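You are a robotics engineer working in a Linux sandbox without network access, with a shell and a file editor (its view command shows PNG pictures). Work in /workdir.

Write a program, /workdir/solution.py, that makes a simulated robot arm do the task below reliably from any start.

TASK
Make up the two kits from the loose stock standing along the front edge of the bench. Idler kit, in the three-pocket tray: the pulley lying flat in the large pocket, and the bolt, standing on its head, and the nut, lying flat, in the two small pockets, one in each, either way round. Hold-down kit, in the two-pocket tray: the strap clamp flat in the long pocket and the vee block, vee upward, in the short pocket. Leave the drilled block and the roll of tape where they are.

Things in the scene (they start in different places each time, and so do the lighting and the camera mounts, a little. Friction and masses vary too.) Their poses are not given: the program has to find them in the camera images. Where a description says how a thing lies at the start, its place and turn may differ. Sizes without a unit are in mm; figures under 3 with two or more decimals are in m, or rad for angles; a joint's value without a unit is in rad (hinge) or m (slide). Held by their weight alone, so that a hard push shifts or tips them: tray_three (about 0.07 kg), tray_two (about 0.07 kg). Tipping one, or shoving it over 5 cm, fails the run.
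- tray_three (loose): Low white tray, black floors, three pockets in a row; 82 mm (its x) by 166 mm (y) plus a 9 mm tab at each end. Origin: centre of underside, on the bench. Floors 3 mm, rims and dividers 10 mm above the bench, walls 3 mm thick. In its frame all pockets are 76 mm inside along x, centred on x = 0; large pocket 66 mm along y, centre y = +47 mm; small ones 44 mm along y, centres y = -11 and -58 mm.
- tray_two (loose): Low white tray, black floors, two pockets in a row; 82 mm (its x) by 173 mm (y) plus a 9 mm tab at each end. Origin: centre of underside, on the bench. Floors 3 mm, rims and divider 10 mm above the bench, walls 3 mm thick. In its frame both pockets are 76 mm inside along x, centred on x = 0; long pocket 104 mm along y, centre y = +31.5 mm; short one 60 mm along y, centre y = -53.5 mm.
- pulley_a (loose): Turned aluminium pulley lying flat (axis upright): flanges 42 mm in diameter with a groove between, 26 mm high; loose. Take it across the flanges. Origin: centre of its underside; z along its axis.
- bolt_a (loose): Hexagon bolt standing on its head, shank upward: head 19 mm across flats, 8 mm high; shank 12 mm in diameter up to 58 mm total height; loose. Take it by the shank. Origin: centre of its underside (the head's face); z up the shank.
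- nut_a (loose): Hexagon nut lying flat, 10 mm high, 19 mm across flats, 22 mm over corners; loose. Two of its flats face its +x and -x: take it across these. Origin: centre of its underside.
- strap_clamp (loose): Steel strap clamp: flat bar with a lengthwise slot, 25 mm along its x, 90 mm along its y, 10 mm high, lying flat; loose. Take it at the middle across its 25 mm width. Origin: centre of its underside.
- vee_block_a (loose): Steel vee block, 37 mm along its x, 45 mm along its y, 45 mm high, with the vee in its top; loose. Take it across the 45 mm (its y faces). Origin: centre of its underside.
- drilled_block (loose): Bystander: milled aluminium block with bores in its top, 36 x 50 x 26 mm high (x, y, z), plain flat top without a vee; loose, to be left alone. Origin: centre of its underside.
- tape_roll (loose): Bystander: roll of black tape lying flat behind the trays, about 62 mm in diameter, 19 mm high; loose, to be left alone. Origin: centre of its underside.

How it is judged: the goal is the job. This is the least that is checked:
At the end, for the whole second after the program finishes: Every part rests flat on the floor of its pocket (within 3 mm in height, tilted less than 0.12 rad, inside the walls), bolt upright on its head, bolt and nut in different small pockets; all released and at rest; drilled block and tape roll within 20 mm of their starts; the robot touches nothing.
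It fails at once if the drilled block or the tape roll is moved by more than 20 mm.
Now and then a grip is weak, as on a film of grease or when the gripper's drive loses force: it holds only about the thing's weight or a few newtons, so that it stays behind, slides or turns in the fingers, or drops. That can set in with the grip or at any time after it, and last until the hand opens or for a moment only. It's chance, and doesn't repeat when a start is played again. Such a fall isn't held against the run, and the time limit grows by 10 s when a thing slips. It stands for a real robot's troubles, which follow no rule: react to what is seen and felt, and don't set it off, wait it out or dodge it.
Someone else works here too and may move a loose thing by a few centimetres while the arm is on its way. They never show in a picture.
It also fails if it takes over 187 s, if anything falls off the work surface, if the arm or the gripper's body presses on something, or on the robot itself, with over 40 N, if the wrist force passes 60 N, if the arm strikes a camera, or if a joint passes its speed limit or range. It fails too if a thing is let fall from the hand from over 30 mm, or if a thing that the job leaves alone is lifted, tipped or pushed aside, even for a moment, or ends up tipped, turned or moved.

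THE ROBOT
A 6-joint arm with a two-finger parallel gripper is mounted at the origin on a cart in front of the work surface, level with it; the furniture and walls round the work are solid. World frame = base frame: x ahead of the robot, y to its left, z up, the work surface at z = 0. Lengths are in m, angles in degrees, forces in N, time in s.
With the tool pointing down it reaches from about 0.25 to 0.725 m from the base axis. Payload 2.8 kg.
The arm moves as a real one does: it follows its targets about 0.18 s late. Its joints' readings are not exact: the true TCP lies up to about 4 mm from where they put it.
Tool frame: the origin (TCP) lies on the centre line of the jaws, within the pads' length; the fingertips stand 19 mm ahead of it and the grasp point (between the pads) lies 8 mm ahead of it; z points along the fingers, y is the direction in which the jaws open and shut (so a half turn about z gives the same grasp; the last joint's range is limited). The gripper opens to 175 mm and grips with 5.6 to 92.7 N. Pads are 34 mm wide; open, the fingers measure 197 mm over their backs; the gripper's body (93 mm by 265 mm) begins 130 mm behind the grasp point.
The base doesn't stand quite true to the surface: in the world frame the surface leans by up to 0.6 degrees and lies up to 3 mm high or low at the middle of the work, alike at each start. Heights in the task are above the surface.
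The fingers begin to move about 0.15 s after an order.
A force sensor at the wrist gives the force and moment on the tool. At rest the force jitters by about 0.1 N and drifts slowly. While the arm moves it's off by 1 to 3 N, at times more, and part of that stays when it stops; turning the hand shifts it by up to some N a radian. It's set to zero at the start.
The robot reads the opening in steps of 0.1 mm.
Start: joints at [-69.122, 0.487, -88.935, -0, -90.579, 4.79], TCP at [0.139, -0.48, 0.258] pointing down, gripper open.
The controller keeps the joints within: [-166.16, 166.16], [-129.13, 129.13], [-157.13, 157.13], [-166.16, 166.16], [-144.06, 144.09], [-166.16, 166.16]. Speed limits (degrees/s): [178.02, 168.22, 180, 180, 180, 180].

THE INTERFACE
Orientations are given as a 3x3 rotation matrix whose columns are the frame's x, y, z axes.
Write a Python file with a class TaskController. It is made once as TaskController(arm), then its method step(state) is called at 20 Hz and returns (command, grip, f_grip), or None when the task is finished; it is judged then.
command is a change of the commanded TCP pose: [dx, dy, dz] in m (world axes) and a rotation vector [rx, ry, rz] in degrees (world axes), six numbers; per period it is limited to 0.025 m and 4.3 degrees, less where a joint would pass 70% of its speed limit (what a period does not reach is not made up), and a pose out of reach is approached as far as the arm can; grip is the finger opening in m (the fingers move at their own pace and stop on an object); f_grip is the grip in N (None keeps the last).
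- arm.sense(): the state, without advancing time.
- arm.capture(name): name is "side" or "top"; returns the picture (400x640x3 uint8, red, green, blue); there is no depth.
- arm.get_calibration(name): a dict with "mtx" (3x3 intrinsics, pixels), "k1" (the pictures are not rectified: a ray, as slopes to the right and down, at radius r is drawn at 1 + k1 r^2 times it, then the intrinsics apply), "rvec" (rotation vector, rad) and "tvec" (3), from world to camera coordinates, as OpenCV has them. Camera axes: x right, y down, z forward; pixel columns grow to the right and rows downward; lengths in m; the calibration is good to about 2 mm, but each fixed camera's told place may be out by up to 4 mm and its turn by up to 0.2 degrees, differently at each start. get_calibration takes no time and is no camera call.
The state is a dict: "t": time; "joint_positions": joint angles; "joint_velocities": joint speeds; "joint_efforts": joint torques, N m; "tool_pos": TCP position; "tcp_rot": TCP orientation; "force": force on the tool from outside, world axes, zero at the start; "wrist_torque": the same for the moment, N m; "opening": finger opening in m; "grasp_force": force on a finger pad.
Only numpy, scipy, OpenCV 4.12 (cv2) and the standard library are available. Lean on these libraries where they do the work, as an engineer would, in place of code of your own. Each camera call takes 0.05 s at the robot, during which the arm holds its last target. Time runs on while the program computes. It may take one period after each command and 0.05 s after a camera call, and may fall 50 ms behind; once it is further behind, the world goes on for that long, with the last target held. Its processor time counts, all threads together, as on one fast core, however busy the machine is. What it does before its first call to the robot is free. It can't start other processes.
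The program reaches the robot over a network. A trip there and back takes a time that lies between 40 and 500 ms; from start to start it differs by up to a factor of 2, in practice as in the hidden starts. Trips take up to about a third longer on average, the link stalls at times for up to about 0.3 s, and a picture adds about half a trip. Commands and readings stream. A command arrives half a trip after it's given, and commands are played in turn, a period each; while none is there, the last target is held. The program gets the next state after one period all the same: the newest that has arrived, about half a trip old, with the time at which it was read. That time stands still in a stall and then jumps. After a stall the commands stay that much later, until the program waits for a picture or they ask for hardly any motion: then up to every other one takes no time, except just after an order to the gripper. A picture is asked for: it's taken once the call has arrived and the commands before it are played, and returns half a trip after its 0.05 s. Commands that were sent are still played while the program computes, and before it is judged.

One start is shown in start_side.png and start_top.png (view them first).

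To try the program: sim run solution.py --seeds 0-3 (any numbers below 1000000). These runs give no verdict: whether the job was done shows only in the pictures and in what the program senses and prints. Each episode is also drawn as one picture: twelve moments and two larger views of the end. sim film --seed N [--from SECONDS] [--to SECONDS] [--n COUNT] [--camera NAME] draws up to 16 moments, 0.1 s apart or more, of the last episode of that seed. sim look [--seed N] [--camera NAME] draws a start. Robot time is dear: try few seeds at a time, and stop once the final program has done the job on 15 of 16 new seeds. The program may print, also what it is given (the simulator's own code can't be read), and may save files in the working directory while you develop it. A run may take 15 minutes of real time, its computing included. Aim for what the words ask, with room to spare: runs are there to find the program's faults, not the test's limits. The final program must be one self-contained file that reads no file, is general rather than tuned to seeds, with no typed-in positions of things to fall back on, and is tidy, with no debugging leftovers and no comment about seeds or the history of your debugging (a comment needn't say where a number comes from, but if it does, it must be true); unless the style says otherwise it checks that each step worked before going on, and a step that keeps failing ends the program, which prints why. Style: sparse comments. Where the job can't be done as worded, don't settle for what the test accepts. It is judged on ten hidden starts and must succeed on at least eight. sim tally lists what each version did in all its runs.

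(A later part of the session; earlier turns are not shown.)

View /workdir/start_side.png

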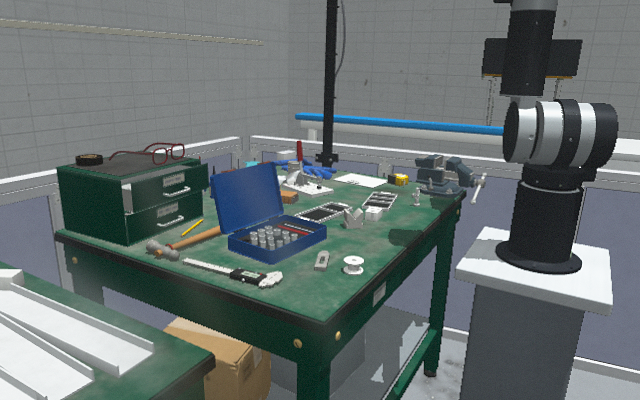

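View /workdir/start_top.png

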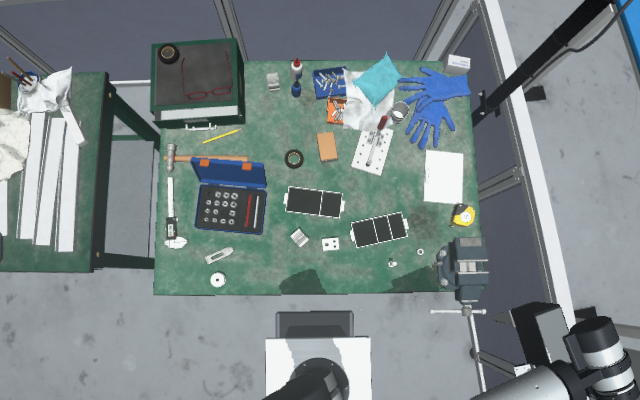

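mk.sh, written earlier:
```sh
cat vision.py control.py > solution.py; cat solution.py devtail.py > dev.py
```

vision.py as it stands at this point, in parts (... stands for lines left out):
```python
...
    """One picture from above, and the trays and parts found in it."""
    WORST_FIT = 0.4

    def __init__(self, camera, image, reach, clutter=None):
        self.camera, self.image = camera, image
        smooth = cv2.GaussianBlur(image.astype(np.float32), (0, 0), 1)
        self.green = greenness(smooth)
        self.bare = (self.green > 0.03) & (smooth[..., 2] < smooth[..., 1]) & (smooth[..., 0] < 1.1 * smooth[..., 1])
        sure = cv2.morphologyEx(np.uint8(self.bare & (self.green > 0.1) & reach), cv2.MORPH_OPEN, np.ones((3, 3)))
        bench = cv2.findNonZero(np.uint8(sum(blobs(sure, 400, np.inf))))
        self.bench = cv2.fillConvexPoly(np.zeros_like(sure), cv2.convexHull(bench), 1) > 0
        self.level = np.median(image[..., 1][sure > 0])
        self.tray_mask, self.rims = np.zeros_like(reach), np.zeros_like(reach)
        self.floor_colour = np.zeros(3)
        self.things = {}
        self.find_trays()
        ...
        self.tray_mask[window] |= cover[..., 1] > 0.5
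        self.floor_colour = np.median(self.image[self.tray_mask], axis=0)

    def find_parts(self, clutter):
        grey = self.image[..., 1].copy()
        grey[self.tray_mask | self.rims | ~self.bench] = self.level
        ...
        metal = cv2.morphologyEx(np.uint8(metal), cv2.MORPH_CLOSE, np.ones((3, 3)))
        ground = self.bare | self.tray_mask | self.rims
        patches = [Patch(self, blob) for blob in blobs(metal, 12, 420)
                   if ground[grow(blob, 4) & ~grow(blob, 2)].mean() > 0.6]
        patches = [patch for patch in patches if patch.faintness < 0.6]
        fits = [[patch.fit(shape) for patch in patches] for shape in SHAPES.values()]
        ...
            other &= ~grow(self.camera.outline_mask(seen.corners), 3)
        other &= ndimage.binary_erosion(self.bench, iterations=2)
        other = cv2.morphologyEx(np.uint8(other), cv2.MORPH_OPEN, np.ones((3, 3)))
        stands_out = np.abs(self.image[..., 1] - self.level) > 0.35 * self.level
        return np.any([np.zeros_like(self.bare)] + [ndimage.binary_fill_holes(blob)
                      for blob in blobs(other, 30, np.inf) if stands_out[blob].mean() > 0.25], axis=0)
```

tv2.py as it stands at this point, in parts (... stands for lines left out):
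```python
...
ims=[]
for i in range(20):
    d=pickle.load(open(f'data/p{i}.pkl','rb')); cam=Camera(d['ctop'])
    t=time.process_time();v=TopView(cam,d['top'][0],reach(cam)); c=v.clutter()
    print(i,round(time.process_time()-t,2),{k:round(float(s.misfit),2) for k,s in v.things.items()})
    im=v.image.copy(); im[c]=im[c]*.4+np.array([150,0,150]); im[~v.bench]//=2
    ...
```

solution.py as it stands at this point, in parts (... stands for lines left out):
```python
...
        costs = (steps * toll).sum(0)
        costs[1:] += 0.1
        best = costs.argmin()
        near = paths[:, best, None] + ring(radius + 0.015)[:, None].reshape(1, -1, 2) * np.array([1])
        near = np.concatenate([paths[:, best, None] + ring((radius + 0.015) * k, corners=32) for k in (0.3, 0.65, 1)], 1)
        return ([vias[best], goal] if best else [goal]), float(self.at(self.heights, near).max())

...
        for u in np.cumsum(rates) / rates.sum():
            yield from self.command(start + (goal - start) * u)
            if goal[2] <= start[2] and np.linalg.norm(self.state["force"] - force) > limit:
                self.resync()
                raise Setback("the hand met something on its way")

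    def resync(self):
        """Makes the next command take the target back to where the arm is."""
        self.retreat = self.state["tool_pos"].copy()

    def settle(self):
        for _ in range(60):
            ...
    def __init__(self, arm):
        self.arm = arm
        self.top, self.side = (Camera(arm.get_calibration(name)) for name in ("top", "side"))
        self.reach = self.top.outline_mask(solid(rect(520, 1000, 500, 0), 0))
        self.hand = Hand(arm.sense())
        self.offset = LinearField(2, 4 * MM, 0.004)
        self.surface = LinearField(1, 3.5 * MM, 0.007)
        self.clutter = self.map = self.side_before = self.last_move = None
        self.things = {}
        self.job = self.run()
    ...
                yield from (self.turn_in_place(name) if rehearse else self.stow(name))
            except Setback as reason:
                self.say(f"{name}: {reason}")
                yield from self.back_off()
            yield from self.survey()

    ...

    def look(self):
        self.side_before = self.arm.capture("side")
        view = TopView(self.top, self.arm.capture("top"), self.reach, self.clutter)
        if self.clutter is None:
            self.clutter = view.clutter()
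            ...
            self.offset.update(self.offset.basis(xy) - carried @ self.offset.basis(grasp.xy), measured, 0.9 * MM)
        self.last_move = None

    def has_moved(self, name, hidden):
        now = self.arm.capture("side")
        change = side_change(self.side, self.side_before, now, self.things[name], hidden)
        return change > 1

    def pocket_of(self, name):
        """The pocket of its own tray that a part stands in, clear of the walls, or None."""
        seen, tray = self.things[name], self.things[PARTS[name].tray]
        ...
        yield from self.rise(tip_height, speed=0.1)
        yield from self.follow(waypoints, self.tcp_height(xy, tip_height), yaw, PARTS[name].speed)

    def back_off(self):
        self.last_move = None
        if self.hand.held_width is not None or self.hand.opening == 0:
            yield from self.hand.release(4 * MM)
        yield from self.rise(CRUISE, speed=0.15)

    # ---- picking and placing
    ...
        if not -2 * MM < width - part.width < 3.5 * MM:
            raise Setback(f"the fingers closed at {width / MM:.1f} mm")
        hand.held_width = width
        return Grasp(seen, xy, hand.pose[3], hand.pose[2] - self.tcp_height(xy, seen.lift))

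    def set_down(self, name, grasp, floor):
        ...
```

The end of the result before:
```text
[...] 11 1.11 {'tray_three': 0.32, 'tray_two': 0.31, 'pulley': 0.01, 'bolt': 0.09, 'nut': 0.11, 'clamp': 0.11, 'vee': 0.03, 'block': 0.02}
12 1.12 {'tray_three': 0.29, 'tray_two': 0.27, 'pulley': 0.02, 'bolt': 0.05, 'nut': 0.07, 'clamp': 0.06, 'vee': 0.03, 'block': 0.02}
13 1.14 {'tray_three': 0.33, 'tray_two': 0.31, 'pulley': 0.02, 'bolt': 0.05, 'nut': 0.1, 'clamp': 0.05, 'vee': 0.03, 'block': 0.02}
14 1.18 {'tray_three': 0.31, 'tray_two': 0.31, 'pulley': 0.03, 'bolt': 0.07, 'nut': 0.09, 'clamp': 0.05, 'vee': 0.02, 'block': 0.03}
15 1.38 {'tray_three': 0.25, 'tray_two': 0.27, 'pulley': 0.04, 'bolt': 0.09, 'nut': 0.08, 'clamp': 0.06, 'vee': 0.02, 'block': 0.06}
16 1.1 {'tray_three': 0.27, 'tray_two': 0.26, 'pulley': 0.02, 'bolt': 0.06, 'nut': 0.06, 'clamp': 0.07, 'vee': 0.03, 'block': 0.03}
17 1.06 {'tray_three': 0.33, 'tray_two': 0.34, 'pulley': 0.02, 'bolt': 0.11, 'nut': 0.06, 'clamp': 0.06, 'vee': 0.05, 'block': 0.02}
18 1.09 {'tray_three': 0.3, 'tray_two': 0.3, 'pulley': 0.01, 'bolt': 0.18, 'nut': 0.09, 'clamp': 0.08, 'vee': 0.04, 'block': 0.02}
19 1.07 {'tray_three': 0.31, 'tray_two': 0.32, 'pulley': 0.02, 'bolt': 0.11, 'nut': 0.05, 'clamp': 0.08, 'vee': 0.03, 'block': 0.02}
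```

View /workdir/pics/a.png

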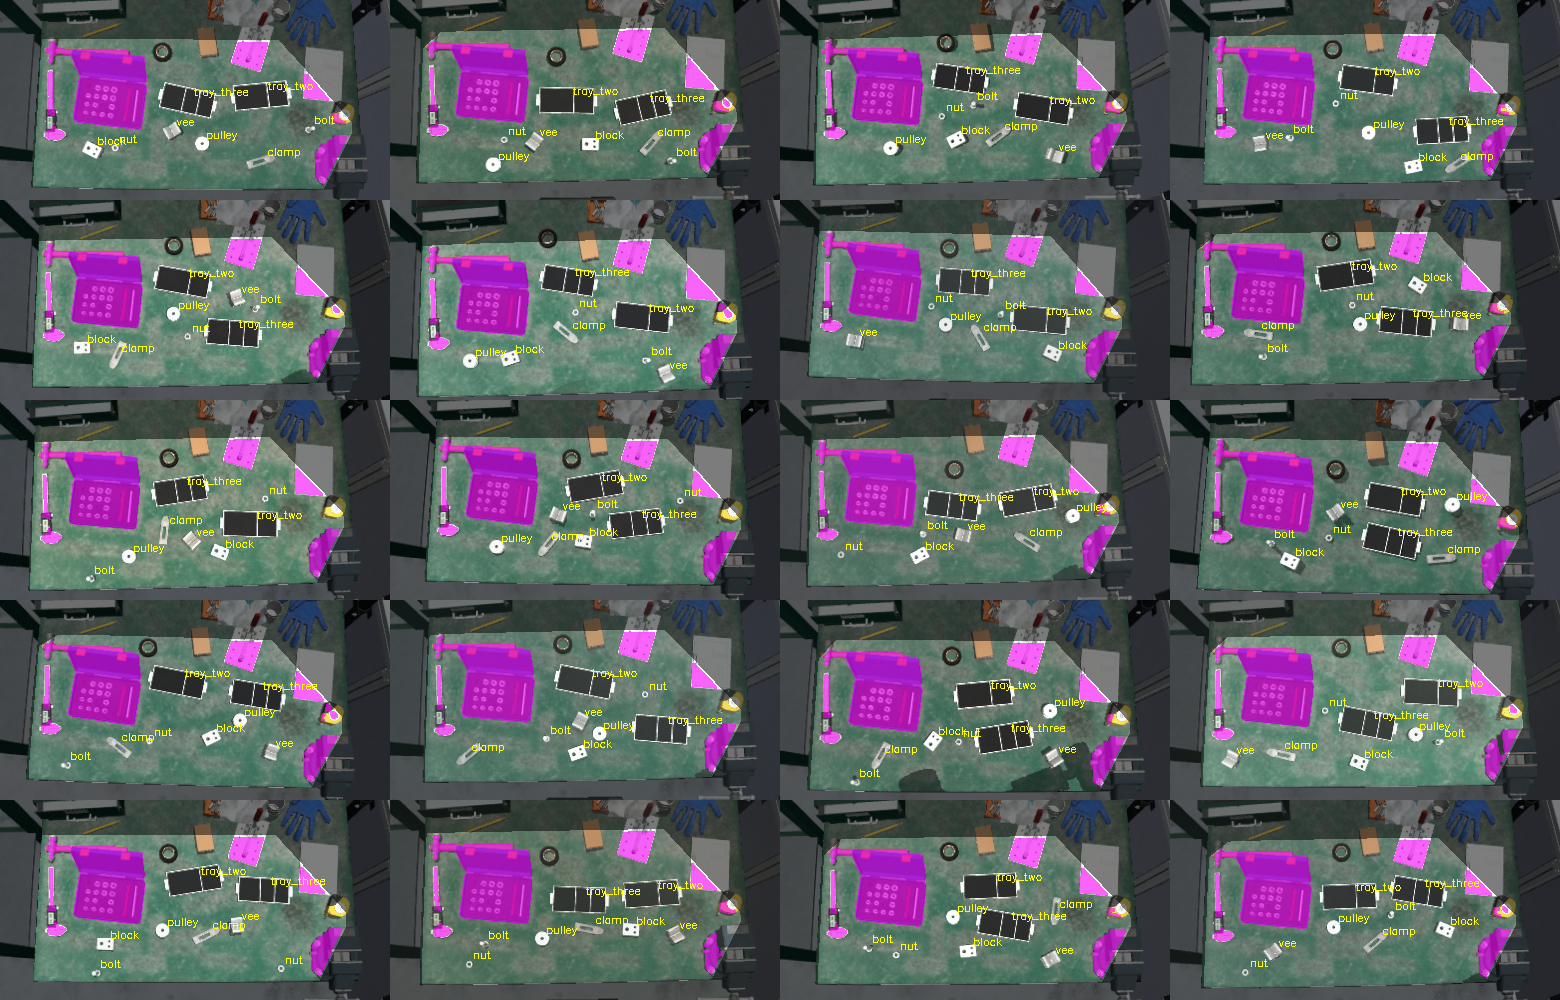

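```bash
cd /workdir; python3 - <<'E'
s=open('vision.py').read()
s=s.replace('''        self.level = np.median(image[..., 1][sure > 0])
''','''        self.level = np.median(image[..., 1][sure > 0])
        self.bare &= (smooth[..., 1] > 0.45 * self.level) | (self.green > 0.15)
''')
s=s.replace("stands_out = np.abs(self.image[..., 1] - self.level) > 0.35 * self.level","stands_out = np.abs(self.image.max(2) - self.level) > 0.35 * self.level")
s=s.replace('''                   if ground[grow(blob, 4) & ~grow(blob, 2)].mean() > 0.6]''','''                   if self.in_reach(blob) and ground[grow(blob, 4) & ~grow(blob, 2)].mean() > 0.6]''')
s=s.replace('''    def find_parts(''','''    def in_reach(self, blob):
        return np.linalg.norm(self.camera.on_plane(np.argwhere(blob).mean(0)[::-1], 0)) < 0.73

    def find_parts(''')
s=s.replace("    def __init__(self, camera, image, reach, clutter=None):\n        self.camera, self.image = camera, image\n","    def __init__(self, camera, image, clutter=None):\n        self.camera, self.image = camera, image\n        reach = camera.outline_mask(solid(rect(700, 1100, 590, 0), 0))\n")
open('vision.py','w').write(s)
s=open('control.py').read()
s=s.replace("        self.reach = self.top.outline_mask(solid(rect(520, 1000, 500, 0), 0))\n","").replace("self.reach, ","")
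s=s.replace('''    def has_moved(self, name, hidden):
        now = self.arm.capture("side")
        change = side_change(self.side, self.side_before, now, self.things[name], hidden)
        return change > 1

''','')
s=s.replace("        near = paths[:, best, None] + ring(radius + 0.015)[:, None].reshape(1, -1, 2) * np.array([1])\n","")
s=s.replace('''                self.resync()
''','''                yield from self.recoil()
''').replace('''    def resync(self):
        """Makes the next command take the target back to where the arm is."""
        self.retreat = self.state["tool_pos"].copy()
''','''    def recoil(self):
        """Takes the target straight back to just above where the arm was stopped."""
        goal = np.r_[self.state["tool_pos"] + [0, 0, 3 * MM], self.pose[3:]]
        for pose in np.linspace(self.pose, goal, int(np.linalg.norm(goal - self.pose) / 0.015) + 2)[1:]:
            yield from self.command(pose)
''')
s=s.replace('''yield from self.back_off()''','''yield from self.back_off(name)''')
s=s.replace('''    def back_off(self):
        self.last_move = None
        if self.hand.held_width is not None or self.hand.opening == 0:
            yield from self.hand.release(4 * MM)
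''','''    def back_off(self, name):
        """Frees the hand; a part that is still held goes back to where it came from."""
        if self.hand.held_width is not None:
            try:
                self.hand.force = PARTS[name].grip
                yield from self.carry(name, self.grasp, self.grasp.xy, self.grasp.yaw)
                yield from self.set_down(name, self.grasp, self.grasp.seen.lift)
            except Dropped as reason:
                self.say(f"{name}: {reason}")
        if self.hand.opening == 0:
            yield from self.hand.release(4 * MM)
        self.last_move = None
''')
s=s.replace('''        return Grasp(seen, xy, hand.pose[3], hand.pose[2] - self.tcp_height(xy, seen.lift))''','''        self.grasp = Grasp(seen, xy, hand.pose[3], hand.pose[2] - self.tcp_height(xy, seen.lift))
        return self.grasp''')
s=s.replace("self.side_before = self.last_move = None","self.side_before = self.grasp = self.last_move = None")
open('control.py','w').write(s)
E
sed -i 's/,reach(cam))/)/' tv.py tv2.py; sh mk.sh; OMP_NUM_THREADS=1 python3 tv2.py | cut -c1-200 | awk '{print NF}' | tr '\n' ' '; time sim run dev.py --seeds 0-1
```

```text
18 18 18 18 18 18 18 18 18 18 18 18 18 18 18 18 18 18 18 18 seed 0: ran (90.39 s, 2.58 s of it while the program computed)
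  peaks (forces smoothed over 0.04 s; joint_speed as a share of its limit): {'wrist_N': 32.46, 'joint_speed': 0.54}
  printed:
       0.0 s  look moved={} missing=[] worst=0.08
            change ['pulley'] 0.58
      13.8 s  picked pulley w=41.2 F=25.5 tip=1.1 yaw=50
      25.0 s  look moved={'pulley': [5.5, -1.8]} missing=[] worst=0.08
             pulley in pocket [-117.1  -16.1] yaw 16.9 offset [ 3.7 -0.2] surf [-2.8  0.6  0.2]
            change ['pulley'] 0.73
      33.0 s  picked pulley w=41.2 F=25.8 tip=1.2 yaw=34
            change ['tray_three'] 0.18
      44.7 s  look moved={'pulley': [139.3, 92.7]} missing=[] worst=0.08
             pulley in pocket [ 0.8 -0.7] yaw 11.5 offset [ 3.1 -0.3] surf [-2.8  0.6  0.2]
            change ['clamp'] 1.75
      47.7 s  the clamp may have been moved
      50.0 s  look moved={} missing=[] worst=0.08
            change ['clamp'] 0.04
      59.1 s  picked clamp w=24.8 F=35.0 tip=1.6 yaw=107
            change ['tray_two'] 0.12
      69.1 s  look moved={'clamp': [200.6, 23.5]} missing=[] worst=0.08
             clamp in pocket [-1.2 -1.5] yaw -0.7 offset [ 2.6 -0.4] surf [-2.9 -0.1 -2.1]
            change ['vee'] 0.31
      74.2 s  picked vee w=44.8 F=45.0 tip=16.0 yaw=30
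            change ['tray_two'] 0.2
      80.7 s  vee: it did not come to rest where it should
      88.6 s  stopped: the arm did not reach its target
    logs/r1.pkl
seed 1: ran (138.41 s, 4.25 s of it while the program computed)
  peaks (forces smoothed over 0.04 s; joint_speed as a share of its limit): {'wrist_N': 18.94, 'joint_speed': 0.68}
  printed:
       0.0 s  look moved={} missing=[] worst=0.07
            change ['pulley'] 0.66
      15.2 s  picked pulley w=41.2 F=25.5 tip=1.2 yaw=25
      26.1 s  look moved={'pulley': [-0.0, 1.8]} missing=[] worst=0.07
             pulley in pocket [-72.1 444.9] yaw -3.5 offset [-0.4  2.2] surf [-2.3  1.3 -2.4]
            change ['pulley'] 0.61
      34.2 s  picked pulley w=41.1 F=25.6 tip=1.2 yaw=23
            change ['tray_three'] 0.18
      50.0 s  look moved={'tray_three': [-1.8, -0.2], 'pulley': [154.6, -421.6]} missing=[] worst=0.07
             pulley in pocket [-1.5  0.9] yaw 83.2 offset [-3.4  1.8] surf [-2.3  1.3 -2.4]
            change ['clamp'] 0.64
      60.2 s  picked clamp w=24.8 F=35.3 tip=1.5 yaw=-44
            change ['tray_two'] 0.17
      73.2 s  look moved={'tray_two': [-1.5, 0.6], 'clamp': [136.3, 293.1]} missing=[] worst=0.07
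             clamp in pocket [0.2 1.1] yaw -0.2 offset [-2.7  2.6] surf [-2.6  1.3 -1.2]
            change ['vee'] 1.37
      75.6 s  the vee may have been moved
      77.2 s  look moved={} missing=[] worst=0.08
            change ['vee'] 0.01
      82.8 s  picked vee w=44.8 F=45.0 tip=16.0 yaw=52
            change ['tray_two'] 0.23
      92.1 s  look moved={'vee': [124.9, -151.4]} missing=[] worst=0.07
             vee in pocket [ 1.3 -0.6] yaw -89.2 offset [-2.9  2.6] surf [-2.6  1.3 -1.2]
            change ['nut'] 0.44
     101.1 s  picked nut w=18.6 F=20.3 tip=1.3 yaw=-0
            change ['tray_three'] 0.38
     114.6 s  look moved={'tray_three': [-1.8, -0.5], 'pulley': [-1.7, -0.7], 'nut': [92.6, -444.5]} missing=[] worst=0.07
             nut in pocket [1.6 0.6] yaw -56.6 offset [-4.1  2.7] surf [-2.9 -0.7 -1.6]
            change ['bolt'] 2.24
     117.3 s  the bolt may have been moved
     119.2 s  look moved={} missing=[] worst=0.07
            change ['bolt'] 0.02
     124.7 s  picked bolt w=11.3 F=25.0 tip=24.0 yaw=68
            change ['tray_three'] 0.31
     135.4 s  look moved={'bolt': [176.5, 19.3]} missing=[] worst=0.04
             bolt in pocket [ 1.4 -1.7] yaw 55.8 offset [-3.8  2.9] surf [-2.9 -0.7 -1.6]
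     135.4 s  both kits are made up
    logs/r2.pkl
seed 0 drawn, picture: /workdir/pics/film_23_0.png
seed 1 drawn, picture: /workdir/pics/film_23_1.png
2 run

real	3m45.589s
user	0m0.033s
sys	0m0.024s
```

View /workdir/pics/film_23_1.png

```bash
cd /workdir; cat > tr.py <<'E'
import pickle,sys,numpy as np
np.set_printoptions(precision=1,suppress=True,linewidth=200)
L=pickle.load(open(f'logs/r{sys.argv[1]}.pkl','rb')); a,b=map(float,sys.argv[2:4]); k=int(sys.argv[4]) if len(sys.argv)>4 else 2
for st,p,o,f in L['states'][::k]:
    if a<=st['t']<=b: print('%.2f'%st['t'],st['tool_pos']*1e3,p[:3]*1e3,np.degrees(p[3:]),'F',st['force'],'op %.1f/%.1f gf %.1f/%.0f'%(st['opening']*1e3,o*1e3,st['grasp_force'],f),'qd %.1f'%abs(st['joint_velocities']).max())
E
python3 tr.py 1 72.5 89 3; python3 -c "import matplotlib" 
```

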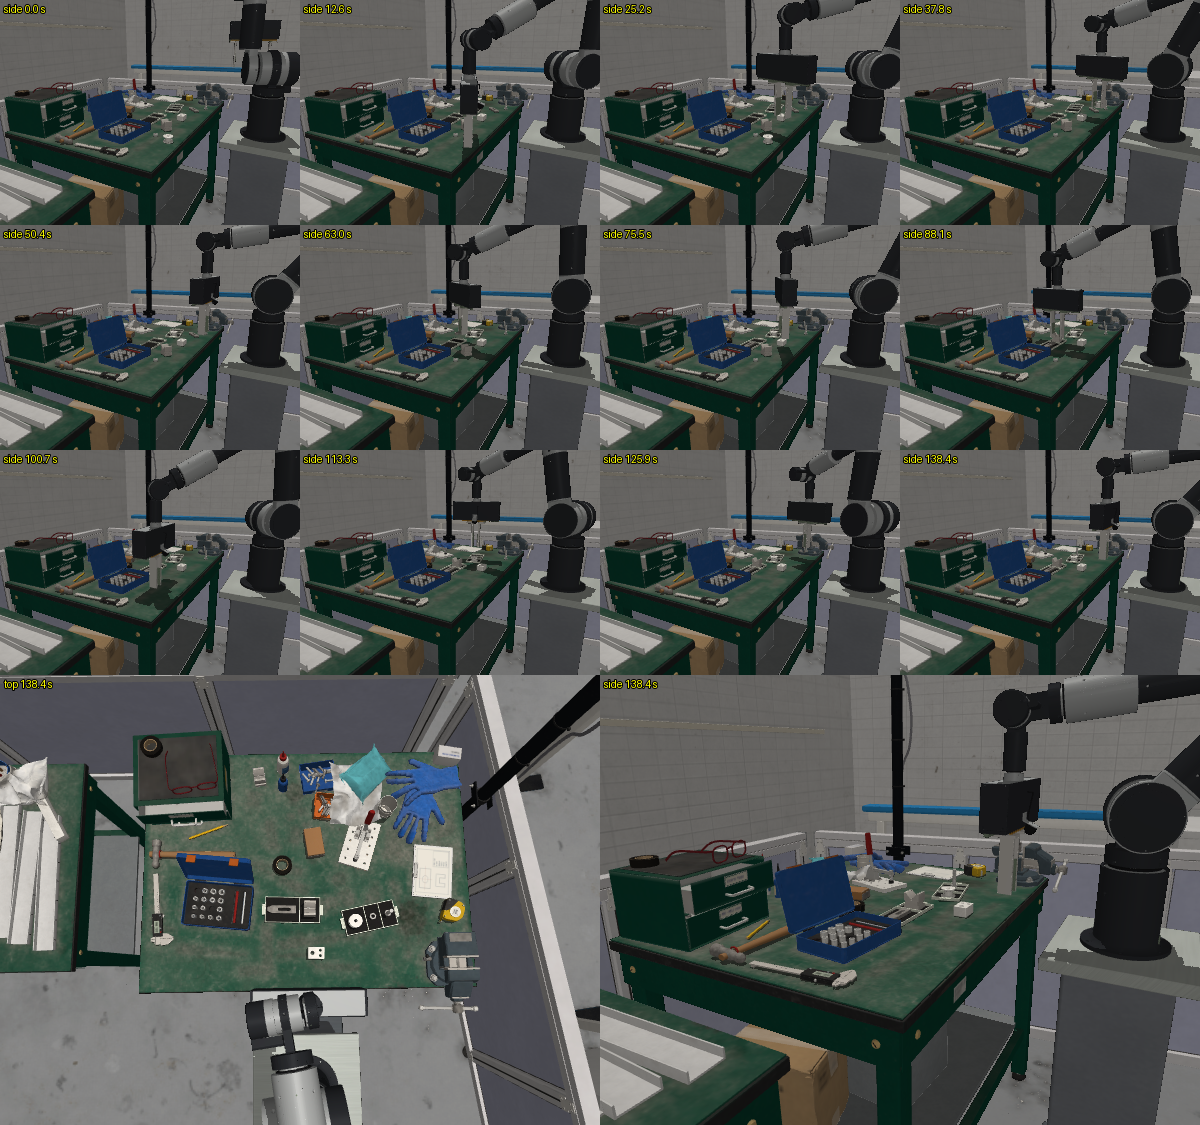

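```text
72.62 [457.4  71.7  50.8] [457.4  71.8  32. ] [29.8  0. ] F [-7.9 -6.4  0.3] op 95.0/90.1 gf 0.0/8 qd 12.4
72.78 [457.   71.6  38.2] [457.4  71.8  32. ] [29.8  0. ] F [-7.  -6.5 -0.7] op 95.0/82.8 gf 0.0/8 qd 7.2
72.92 [457.2  71.6  33.4] [457.4  71.8  32. ] [29.8  0. ] F [-7.7 -5.8 -0.6] op 95.0/75.5 gf 0.0/8 qd 2.1
73.08 [457.7  71.7  32.9] [457.4  71.8  32. ] [29.8  0. ] F [-7.4 -6.5 -0.1] op 89.9/68.2 gf 0.0/8 qd 0.4
73.22 [457.7  71.7  32.7] [457.4  71.8  32. ] [29.8  0. ] F [-7.4 -6.3  0. ] op 82.7/60.9 gf 0.0/8 qd 0.1
73.38 [457.5  71.7  32.4] [457.4  71.8  32. ] [29.8  0. ] F [-7.4 -6.5  0. ] op 75.4/53.6 gf 0.0/8 qd 0.2
73.53 [457.5  71.7  32.3] [457.4  71.8  32. ] [29.8  0. ] F [-7.4 -6.7 -0.1] op 68.0/46.3 gf 0.0/8 qd 0.1
73.67 [457.4  71.7  32.3] [457.4  71.8  32. ] [29.8  0. ] F [-7.5 -6.2 -0. ] op 60.7/39.0 gf 0.0/8 qd 0.1
73.83 [457.4  71.7  32.3] [457.4  71.8  32. ] [29.8  0. ] F [-7.4 -6.3 -0.2] op 53.4/0.0 gf 0.0/45 qd 0.1
73.97 [457.4  71.7  32.3] [457.4  71.8  32. ] [29.8  0. ] F [-8.4 -4.1 -0.3] op 46.2/0.0 gf 0.2/45 qd 0.6
74.12 [457.4  71.7  32.3] [457.4  71.8  32. ] [29.8  0. ] F [-7.4 -6.6 -0.4] op 44.8/0.0 gf 45.0/45 qd 0.1
74.28 [457.4  71.7  32.3] [457.4  71.8  32.6] [29.8  0. ] F [-7.6 -6.7 -0.4] op 44.8/0.0 gf 45.0/45 qd 0.1
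74.42 [457.4  71.7  32.3] [457.4  71.8  39.1] [29.8  0. ] F [-7.5 -6.7 -0.1] op 44.8/0.0 gf 45.0/45 qd 0.1
74.58 [457.4  71.7  32.3] [457.4  71.8  51.5] [29.8  0. ] F [-7.5 -6.7 -0.3] op 44.8/0.0 gf 45.0/45 qd 0.0
74.72 [457.4  71.7  32.3] [457.4  71.8  64.5] [29.8  0. ] F [-6.9 -6.6 -0.6] op 44.8/0.0 gf 45.0/45 qd 0.1
74.88 [454.8  71.   36.9] [457.4  71.8  76.9] [29.8  0. ] F [-8.  -6.3 -4.1] op 44.8/0.0 gf 45.0/45 qd 9.0
75.03 [456.9  71.5  50.9] [457.4  71.8  83.4] [29.8  0. ] F [-7.6 -6.4 -3.4] op 44.8/0.0 gf 45.0/45 qd 10.5
75.17 [457.5  71.7  64.7] [457.5  71.6  84. ] [29.7  0. ] F [-7.2 -6.7 -3. ] op 44.8/0.0 gf 45.0/45 qd 10.7
75.33 [457.7  71.8  76.5] [460.4  63.5  84. ] [26.9  0. ] F [-7.3 -6.1 -2. ] op 44.8/0.0 gf 45.0/45 qd 7.6
75.47 [457.7  71.8  82.6] [468.8  40.3  84.1] [19.  0.] F [-7.6 -6.1 -2.7] op 44.8/0.0 gf 45.0/45 qd 2.7
75.62 [457.6  71.6  83.9] [478.6  13.3  84.1] [9.8 0. ] F [-7.6 -5.6 -2.9] op 44.8/0.0 gf 45.0/45 qd 6.6
75.78 [461.8  63.   85.9] [488.4 -13.7  84.2] [0.5 0. ] F [-7.6 -4.4 -2.4] op 44.8/0.0 gf 45.0/45 qd 23.5
75.92 [470.   41.4  86.2] [498.2 -40.7  84.2] [-8.7  0. ] F [-8.1 -4.5 -2.7] op 44.8/0.0 gf 45.0/45 qd 34.9
76.08 [479.5  15.2  86.2] [508.  -67.7  84.3] [-18.   0.] F [-7.2 -4.3 -2.9] op 44.8/0.0 gf 45.0/45 qd 38.6
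76.22 [489.3 -11.8  86.2] [517.8 -94.7  84.3] [-27.2   0. ] F [-6.8 -2.8 -4. ] op 44.8/0.0 gf 45.0/45 qd 40.1
76.38 [499.1 -38.8  86.3] [ 527.6 -121.7   84.4] [-36.5   0. ] F [-7.1 -2.4 -2.5] op 44.8/0.0 gf 45.0/45 qd 41.0
76.53 [509.  -65.8  86.4] [ 537.4 -148.7   84.4] [-45.7   0. ] F [-6.5 -0.8 -3.8] op 44.8/0.0 gf 45.0/45 qd 42.0
76.67 [518.8 -92.7  86.5] [ 547.2 -175.7   84.5] [-55.   0.] F [-5.  -0.4 -1.7] op 44.8/0.0 gf 45.0/45 qd 43.0
76.83 [ 528.7 -119.7   86.6] [ 557.  -202.7   84.6] [-64.2   0. ] F [-4.3 -0.5 -1.8] op 44.8/0.0 gf 45.0/45 qd 44.0
76.97 [ 538.5 -146.7   86.7] [ 566.8 -229.7   84.6] [-73.5   0. ] F [-3.1  0.3 -2.7] op 44.8/0.0 gf 45.0/45 qd 44.8
77.12 [ 548.4 -173.8   86.8] [ 575.2 -252.8   84.7] [-81.4   0. ] F [-1.8  0.7 -2.3] op 44.8/0.0 gf 45.0/45 qd 45.8
77.28 [ 558.3 -200.8   86.9] [ 578.1 -260.9   84.7] [-84.2   0. ] F [-2.3  0.4 -1.6] op 44.8/0.0 gf 45.0/45 qd 46.8
77.82 [ 578.4 -259.4   85.8] [ 578.2 -261.2   84.7] [-84.3   0. ] F [ 1.1 -0.5 -2.6] op 44.8/0.0 gf 45.0/15 qd 3.1
77.97 [ 578.6 -260.    85.7] [ 578.2 -261.2   84.7] [-84.3   0. ] F [ 1.2 -0.1 -2.6] op 44.8/0.0 gf 45.0/15 qd 0.6
78.12 [ 578.5 -260.4   85.3] [ 578.2 -261.2   83.5] [-84.3   0. ] F [ 0.7 -0.2 -2.6] op 45.0/0.0 gf 15.0/15 qd 0.4
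78.27 [ 578.4 -260.7   85.1] [ 578.2 -261.2   77.7] [-84.3   0. ] F [-0.1  0.5 -3.4] op 45.0/0.0 gf 15.0/15 qd 0.3
78.42 [ 578.2 -260.8   84.9] [ 578.2 -261.2   69.5] [-84.3   0. ] F [ 1.1  0.1 -2.9] op 45.0/0.0 gf 15.0/15 qd 0.2
78.57 [ 577.9 -260.9   84.1] [ 578.2 -261.2   61.3] [-84.3   0. ] F [ 0.1 -0.  -2.3] op 45.0/0.0 gf 15.0/15 qd 1.1
78.72 [ 578.9 -261.4   78.9] [ 578.2 -261.2   53. ] [-84.3   0. ] F [ 1.2 -0.  -2.2] op 45.0/0.0 gf 15.0/15 qd 5.5
78.87 [ 578.1 -261.2   70. ] [ 578.2 -261.2   45.2] [-84.3   0. ] F [ 0.8 -0.1 -2.5] op 45.0/0.0 gf 15.0/15 qd 5.8
79.02 [ 578.1 -261.2   61.5] [ 578.2 -261.2   41.1] [-84.3   0. ] F [ 0.3 -0.3 -2.4] op 45.0/0.0 gf 15.0/15 qd 5.9
79.17 [ 578.1 -261.2   53.3] [ 578.2 -261.2   40.7] [-84.3   0. ] F [ 0.8  0.1 -2.9] op 45.0/0.0 gf 15.0/15 qd 5.7
79.32 [ 578.  -261.2   45.8] [ 578.2 -261.2   40.7] [-84.3   0. ] F [ 1.1 -0.5 -3.2] op 45.0/0.0 gf 15.0/15 qd 4.1
79.47 [ 577.9 -261.1   42.3] [ 578.2 -261.2   40.4] [-84.3   0. ] F [-0.5  3.3 13. ] op 45.0/0.0 gf 15.0/15 qd 0.1
79.62 [ 578.  -261.1   42.3] [ 578.2 -261.2   40. ] [-84.3   0. ] F [-0.9  3.4 12.3] op 45.0/0.0 gf 15.0/15 qd 0.1
79.77 [ 578.  -261.1   42.3] [ 578.2 -261.2   40. ] [-84.3   0. ] F [-1.8  3.5 12.8] op 45.0/0.0 gf 15.0/15 qd 0.1
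79.92 [ 578.  -261.1   42.3] [ 578.2 -261.2   40. ] [-84.3   0. ] F [-2.4  3.9 13.1] op 45.0/0.0 gf 15.0/15 qd 0.1
80.07 [ 578.  -261.1   42.3] [ 578.2 -261.2   40. ] [-84.3   0. ] F [-2.9  3.9 13.7] op 45.0/0.0 gf 15.0/15 qd 0.1
80.22 [ 578.  -261.1   42.3] [ 578.2 -261.2   40. ] [-84.3   0. ] F [-2.6  4.2 13.2] op 45.0/0.0 gf 15.0/15 qd 0.1
80.37 [ 578.  -261.1   42.3] [ 578.2 -261.2   40. ] [-84.3   0. ] F [-3.   3.7 13.6] op 45.0/0.0 gf 15.0/15 qd 0.1
80.51 [ 578.  -261.1   42.3] [ 578.2 -261.2   40. ] [-84.3   0. ] F [-3.   3.9 13.7] op 45.0/0.0 gf 15.0/15 qd 0.2
80.67 [ 578.  -261.1   42.3] [ 578.2 -261.2   42.4] [-84.3   0. ] F [-2.8  4.  13.6] op 45.0/0.0 gf 15.0/45 qd 0.1
80.82 [ 578.  -261.1   42.3] [ 578.2 -261.2   46.2] [-84.3   0. ] F [-3.   4.2 13.6] op 45.0/0.0 gf 15.0/45 qd 0.1
80.97 [ 578.  -261.1   42.3] [ 578.2 -261.2   57.1] [-84.3   0. ] F [-3.2  4.  13.6] op 44.8/0.0 gf 45.0/45 qd 0.1
81.12 [ 578.  -261.1   42.3] [ 578.2 -261.2   69.8] [-84.3   0. ] F [-3.2  3.9 13.8] op 44.8/0.0 gf 45.0/45 qd 0.0
81.27 [ 577.1 -260.8   43.4] [ 578.2 -261.2   80.7] [-84.3   0. ] F [ 1.   0.  -3.8] op 44.8/0.0 gf 45.0/45 qd 6.8
81.42 [ 577.  -260.8   54.7] [ 578.2 -261.2   84.6] [-84.3   0. ] F [ 1.1 -0.1 -3. ] op 44.8/0.0 gf 45.0/45 qd 8.5
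81.57 [ 578.3 -261.3   69.5] [ 577.7 -259.9   84.7] [-83.8   0. ] F [ 1.1 -0.2 -2.3] op 44.8/0.0 gf 45.0/45 qd 8.4
81.71 [ 578.6 -261.4   79.7] [ 572.8 -246.4   84.6] [-79.2   0. ] F [ 1.1  0.1 -2. ] op 44.8/0.0 gf 45.0/45 qd 5.2
81.87 [ 578.3 -261.3   84. ] [ 563.5 -220.7   84.6] [-70.4   0. ] F [ 1.3  0.  -2.3] op 44.8/0.0 gf 45.0/45 qd 1.2
82.02 [ 577.3 -260.5   85.7] [ 553.7 -193.7   84.5] [-61.1   0. ] F [ 1.6 -2.4 -2.2] op 44.8/0.0 gf 45.0/45 qd 14.8
82.17 [ 570.2 -246.7   85.3] [ 543.9 -166.7   84.5] [-51.9   0. ] F [ 0.2 -1.4 -3.3] op 44.8/0.0 gf 45.0/45 qd 35.7
82.32 [ 561.8 -222.6   85.7] [ 534.1 -139.7   84.4] [-42.6   0. ] F [ 0.   0.1 -2.8] op 44.8/0.0 gf 45.0/45 qd 44.5
82.46 [ 553.1 -197.4   86.1] [ 524.3 -112.7   84.4] [-33.4   0. ] F [-1.3 -0.1 -2.9] op 44.8/0.0 gf 45.0/45 qd 45.9
82.62 [ 543.  -169.    86.2] [514.5 -85.7  84.3] [-24.1   0. ] F [-2.9  0.4 -3.4] op 44.8/0.0 gf 45.0/45 qd 45.4
82.77 [ 533.3 -142.    86.1] [504.7 -58.7  84.3] [-14.9   0. ] F [-3.7 -1.  -3.3] op 44.8/0.0 gf 45.0/45 qd 44.7
82.92 [ 523.7 -115.    86.1] [495.  -31.7  84.2] [-5.7  0. ] F [-4.2 -1.2 -2.9] op 44.8/0.0 gf 45.0/45 qd 43.6
83.07 [514.  -88.   86.1] [485.2  -4.7  84.1] [3.6 0. ] F [-5.3 -0.4 -2.9] op 44.8/0.0 gf 45.0/45 qd 42.6
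83.22 [504.4 -61.1  86. ] [475.4  22.3  84.1] [12.8  0. ] F [-5.5 -2.  -3.8] op 44.8/0.0 gf 45.0/45 qd 41.7
83.37 [494.7 -34.1  86. ] [465.7  49.1  84. ] [22.  0.] F [-6.  -2.9 -3.9] op 44.8/0.0 gf 45.0/45 qd 40.8
83.52 [485.   -7.1  85.9] [458.8  68.   84. ] [28.5  0. ] F [-7.5 -3.9 -2. ] op 44.8/0.0 gf 45.0/45 qd 40.0
83.67 [475.4  19.9  85.9] [457.4  71.8  84. ] [29.8  0. ] F [-7.1 -5.4 -2. ] op 44.8/0.0 gf 45.0/45 qd 39.1
83.82 [466.1  45.8  85.9] [457.4  71.8  84. ] [29.8  0. ] F [-7.6 -5.6 -3. ] op 44.8/0.0 gf 45.0/15 qd 32.3
83.97 [459.8  63.3  86. ] [457.4  71.8  84. ] [29.8  0. ] F [-8.  -4.5 -2.8] op 45.0/0.0 gf 15.0/15 qd 15.0
84.12 [458.1  69.2  85.3] [457.4  71.8  84. ] [29.8  0. ] F [-7.8 -6.1 -3.1] op 45.0/0.0 gf 15.0/15 qd 3.8
84.27 [457.6  70.2  84.7] [457.4  71.8  84. ] [29.8  0. ] F [-7.4 -6.2 -2.6] op 45.0/0.0 gf 15.0/15 qd 0.9
84.42 [457.6  70.7  84.4] [457.4  71.8  82.8] [29.8  0. ] F [-7.4 -6.3 -2.7] op 45.0/0.0 gf 15.0/15 qd 0.4
84.57 [457.5  71.   84.3] [457.4  71.8  77. ] [29.8  0. ] F [-7.4 -6.3 -2.7] op 45.0/0.0 gf 15.0/15 qd 0.2
84.72 [457.5  71.3  84.2] [457.4  71.8  68.8] [29.8  0. ] F [-7.7 -6.3 -2.4] op 45.0/0.0 gf 15.0/15 qd 0.5
84.86 [457.9  71.7  83.3] [457.4  71.8  60.6] [29.8  0. ] F [-7.6 -6.2 -2.3] op 45.0/0.0 gf 15.0/15 qd 2.9
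85.02 [458.3  71.9  78.4] [457.4  71.8  52.3] [29.8  0. ] F [-7.6 -6.4 -2. ] op 45.0/0.0 gf 15.0/15 qd 5.8
85.17 [457.6  71.8  69.5] [457.4  71.8  44. ] [29.8  0. ] F [-7.6 -6.  -2.7] op 45.0/0.0 gf 15.0/15 qd 6.7
85.32 [457.4  71.7  60.8] [457.4  71.8  36.9] [29.8  0. ] F [-7.9 -6.2 -3. ] op 45.0/0.0 gf 15.0/15 qd 6.9
85.47 [457.4  71.8  52.5] [457.4  71.8  34.4] [29.8  0. ] F [-7.6 -6.3 -3.1] op 45.0/0.0 gf 15.0/15 qd 6.9
85.62 [457.4  71.8  44.3] [457.4  71.8  34.4] [29.8  0. ] F [-7.3 -6.3 -2.6] op 45.0/0.0 gf 15.0/15 qd 6.4
85.77 [457.3  71.8  38.8] [457.4  71.8  34.4] [29.8  0. ] F [-12.4  -5.4  30.3] op 45.0/0.0 gf 15.0/15 qd 1.6
85.92 [457.8  72.   38.1] [457.4  71.8  34.4] [29.8  0. ] F [-16.2  -4.4  30.4] op 45.0/0.0 gf 15.0/15 qd 0.7
86.07 [458.   72.1  37.7] [457.4  71.8  34.4] [29.8  0. ] F [-15.7  -4.6  30.9] op 45.0/0.0 gf 15.0/15 qd 0.5
86.22 [458.1  72.2  37.7] [457.4  71.8  34.4] [29.8  0. ] F [-16.2  -4.4  31.1] op 45.0/0.0 gf 15.0/15 qd 0.1
86.37 [458.1  72.2  37.7] [457.4  71.8  34.4] [29.8  0. ] F [-16.3  -4.6  31.3] op 45.0/0.0 gf 15.0/15 qd 0.1
86.52 [458.1  72.2  37.7] [457.4  71.8  34.4] [29.8  0. ] F [-16.2  -4.6  31.3] op 45.0/0.0 gf 15.0/15 qd 0.2
86.67 [458.1  72.2  37.7] [457.4  71.8  34.4] [29.8  0. ] F [-16.2  -4.5  31.1] op 45.0/0.0 gf 15.0/15 qd 0.1
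86.82 [458.1  72.2  37.7] [457.4  71.8  34.4] [29.8  0. ] F [-16.3  -4.8  31.3] op 45.0/0.0 gf 15.0/15 qd 0.1
86.97 [458.1  72.2  37.7] [457.4  71.8  34.4] [29.8  0. ] F [-15.8  -5.   31.2] op 45.0/0.0 gf 15.0/15 qd 0.2
87.12 [458.1  72.2  37.7] [457.4  71.8  34.4] [29.8  0. ] F [-16.   -5.   31.3] op 45.0/0.0 gf 15.0/15 qd 0.2
87.27 [458.1  72.2  37.7] [457.4  71.8  34.4] [29.8  0. ] F [-16.   -4.7  31.2] op 45.0/0.0 gf 15.0/15 qd 0.1
87.42 [458.1  72.2  37.7] [457.4  71.8  34.4] [29.8  0. ] F [-16.2  -4.5  31.3] op 45.0/0.0 gf 15.0/15 qd 0.1
87.57 [458.1  72.2  37.7] [457.4  71.8  34.4] [29.8  0. ] F [-16.1  -4.7  31.4] op 45.0/0.0 gf 15.0/15 qd 0.0
87.72 [458.1  72.2  37.7] [457.4  71.8  34.4] [29.8  0. ] F [-16.1  -4.4  31.1] op 45.0/0.0 gf 15.0/15 qd 0.1
87.87 [458.1  72.2  37.7] [457.4  71.8  34.4] [29.8  0. ] F [-16.3  -4.8  31.2] op 45.0/0.0 gf 15.0/15 qd 0.1
88.02 [458.1  72.2  37.7] [457.4  71.8  34.4] [29.8  0. ] F [-16.2  -4.7  31.2] op 45.0/0.0 gf 15.0/15 qd 0.1
88.17 [458.1  72.2  37.7] [457.4  71.8  34.4] [29.8  0. ] F [-16.2  -4.9  31.1] op 45.0/0.0 gf 15.0/15 qd 0.1
88.32 [458.1  72.2  37.7] [457.4  71.8  34.4] [29.8  0. ] F [-16.2  -4.7  31.3] op 45.0/0.0 gf 15.0/15 qd 0.1
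88.47 [458.1  72.2  37.7] [457.4  71.8  34.4] [29.8  0. ] F [-16.   -4.6  31.2] op 45.0/0.0 gf 15.0/15 qd 0.1
88.62 [458.1  72.2  37.7] [457.4  71.8  34.4] [29.8  0. ] F [-16.1  -4.7  31. ] op 45.0/0.0 gf 15.0/15 qd 0.1
88.77 [458.1  72.2  37.7] [457.4  71.8  34.4] [29.8  0. ] F [-16.3  -4.7  31.5] op 45.0/0.0 gf 15.0/15 qd 0.1
Traceback (most recent call last):
  File "<string>", line 1, in <module>
    import matplotlib
ModuleNotFoundError: No module named 'matplotlib'
```

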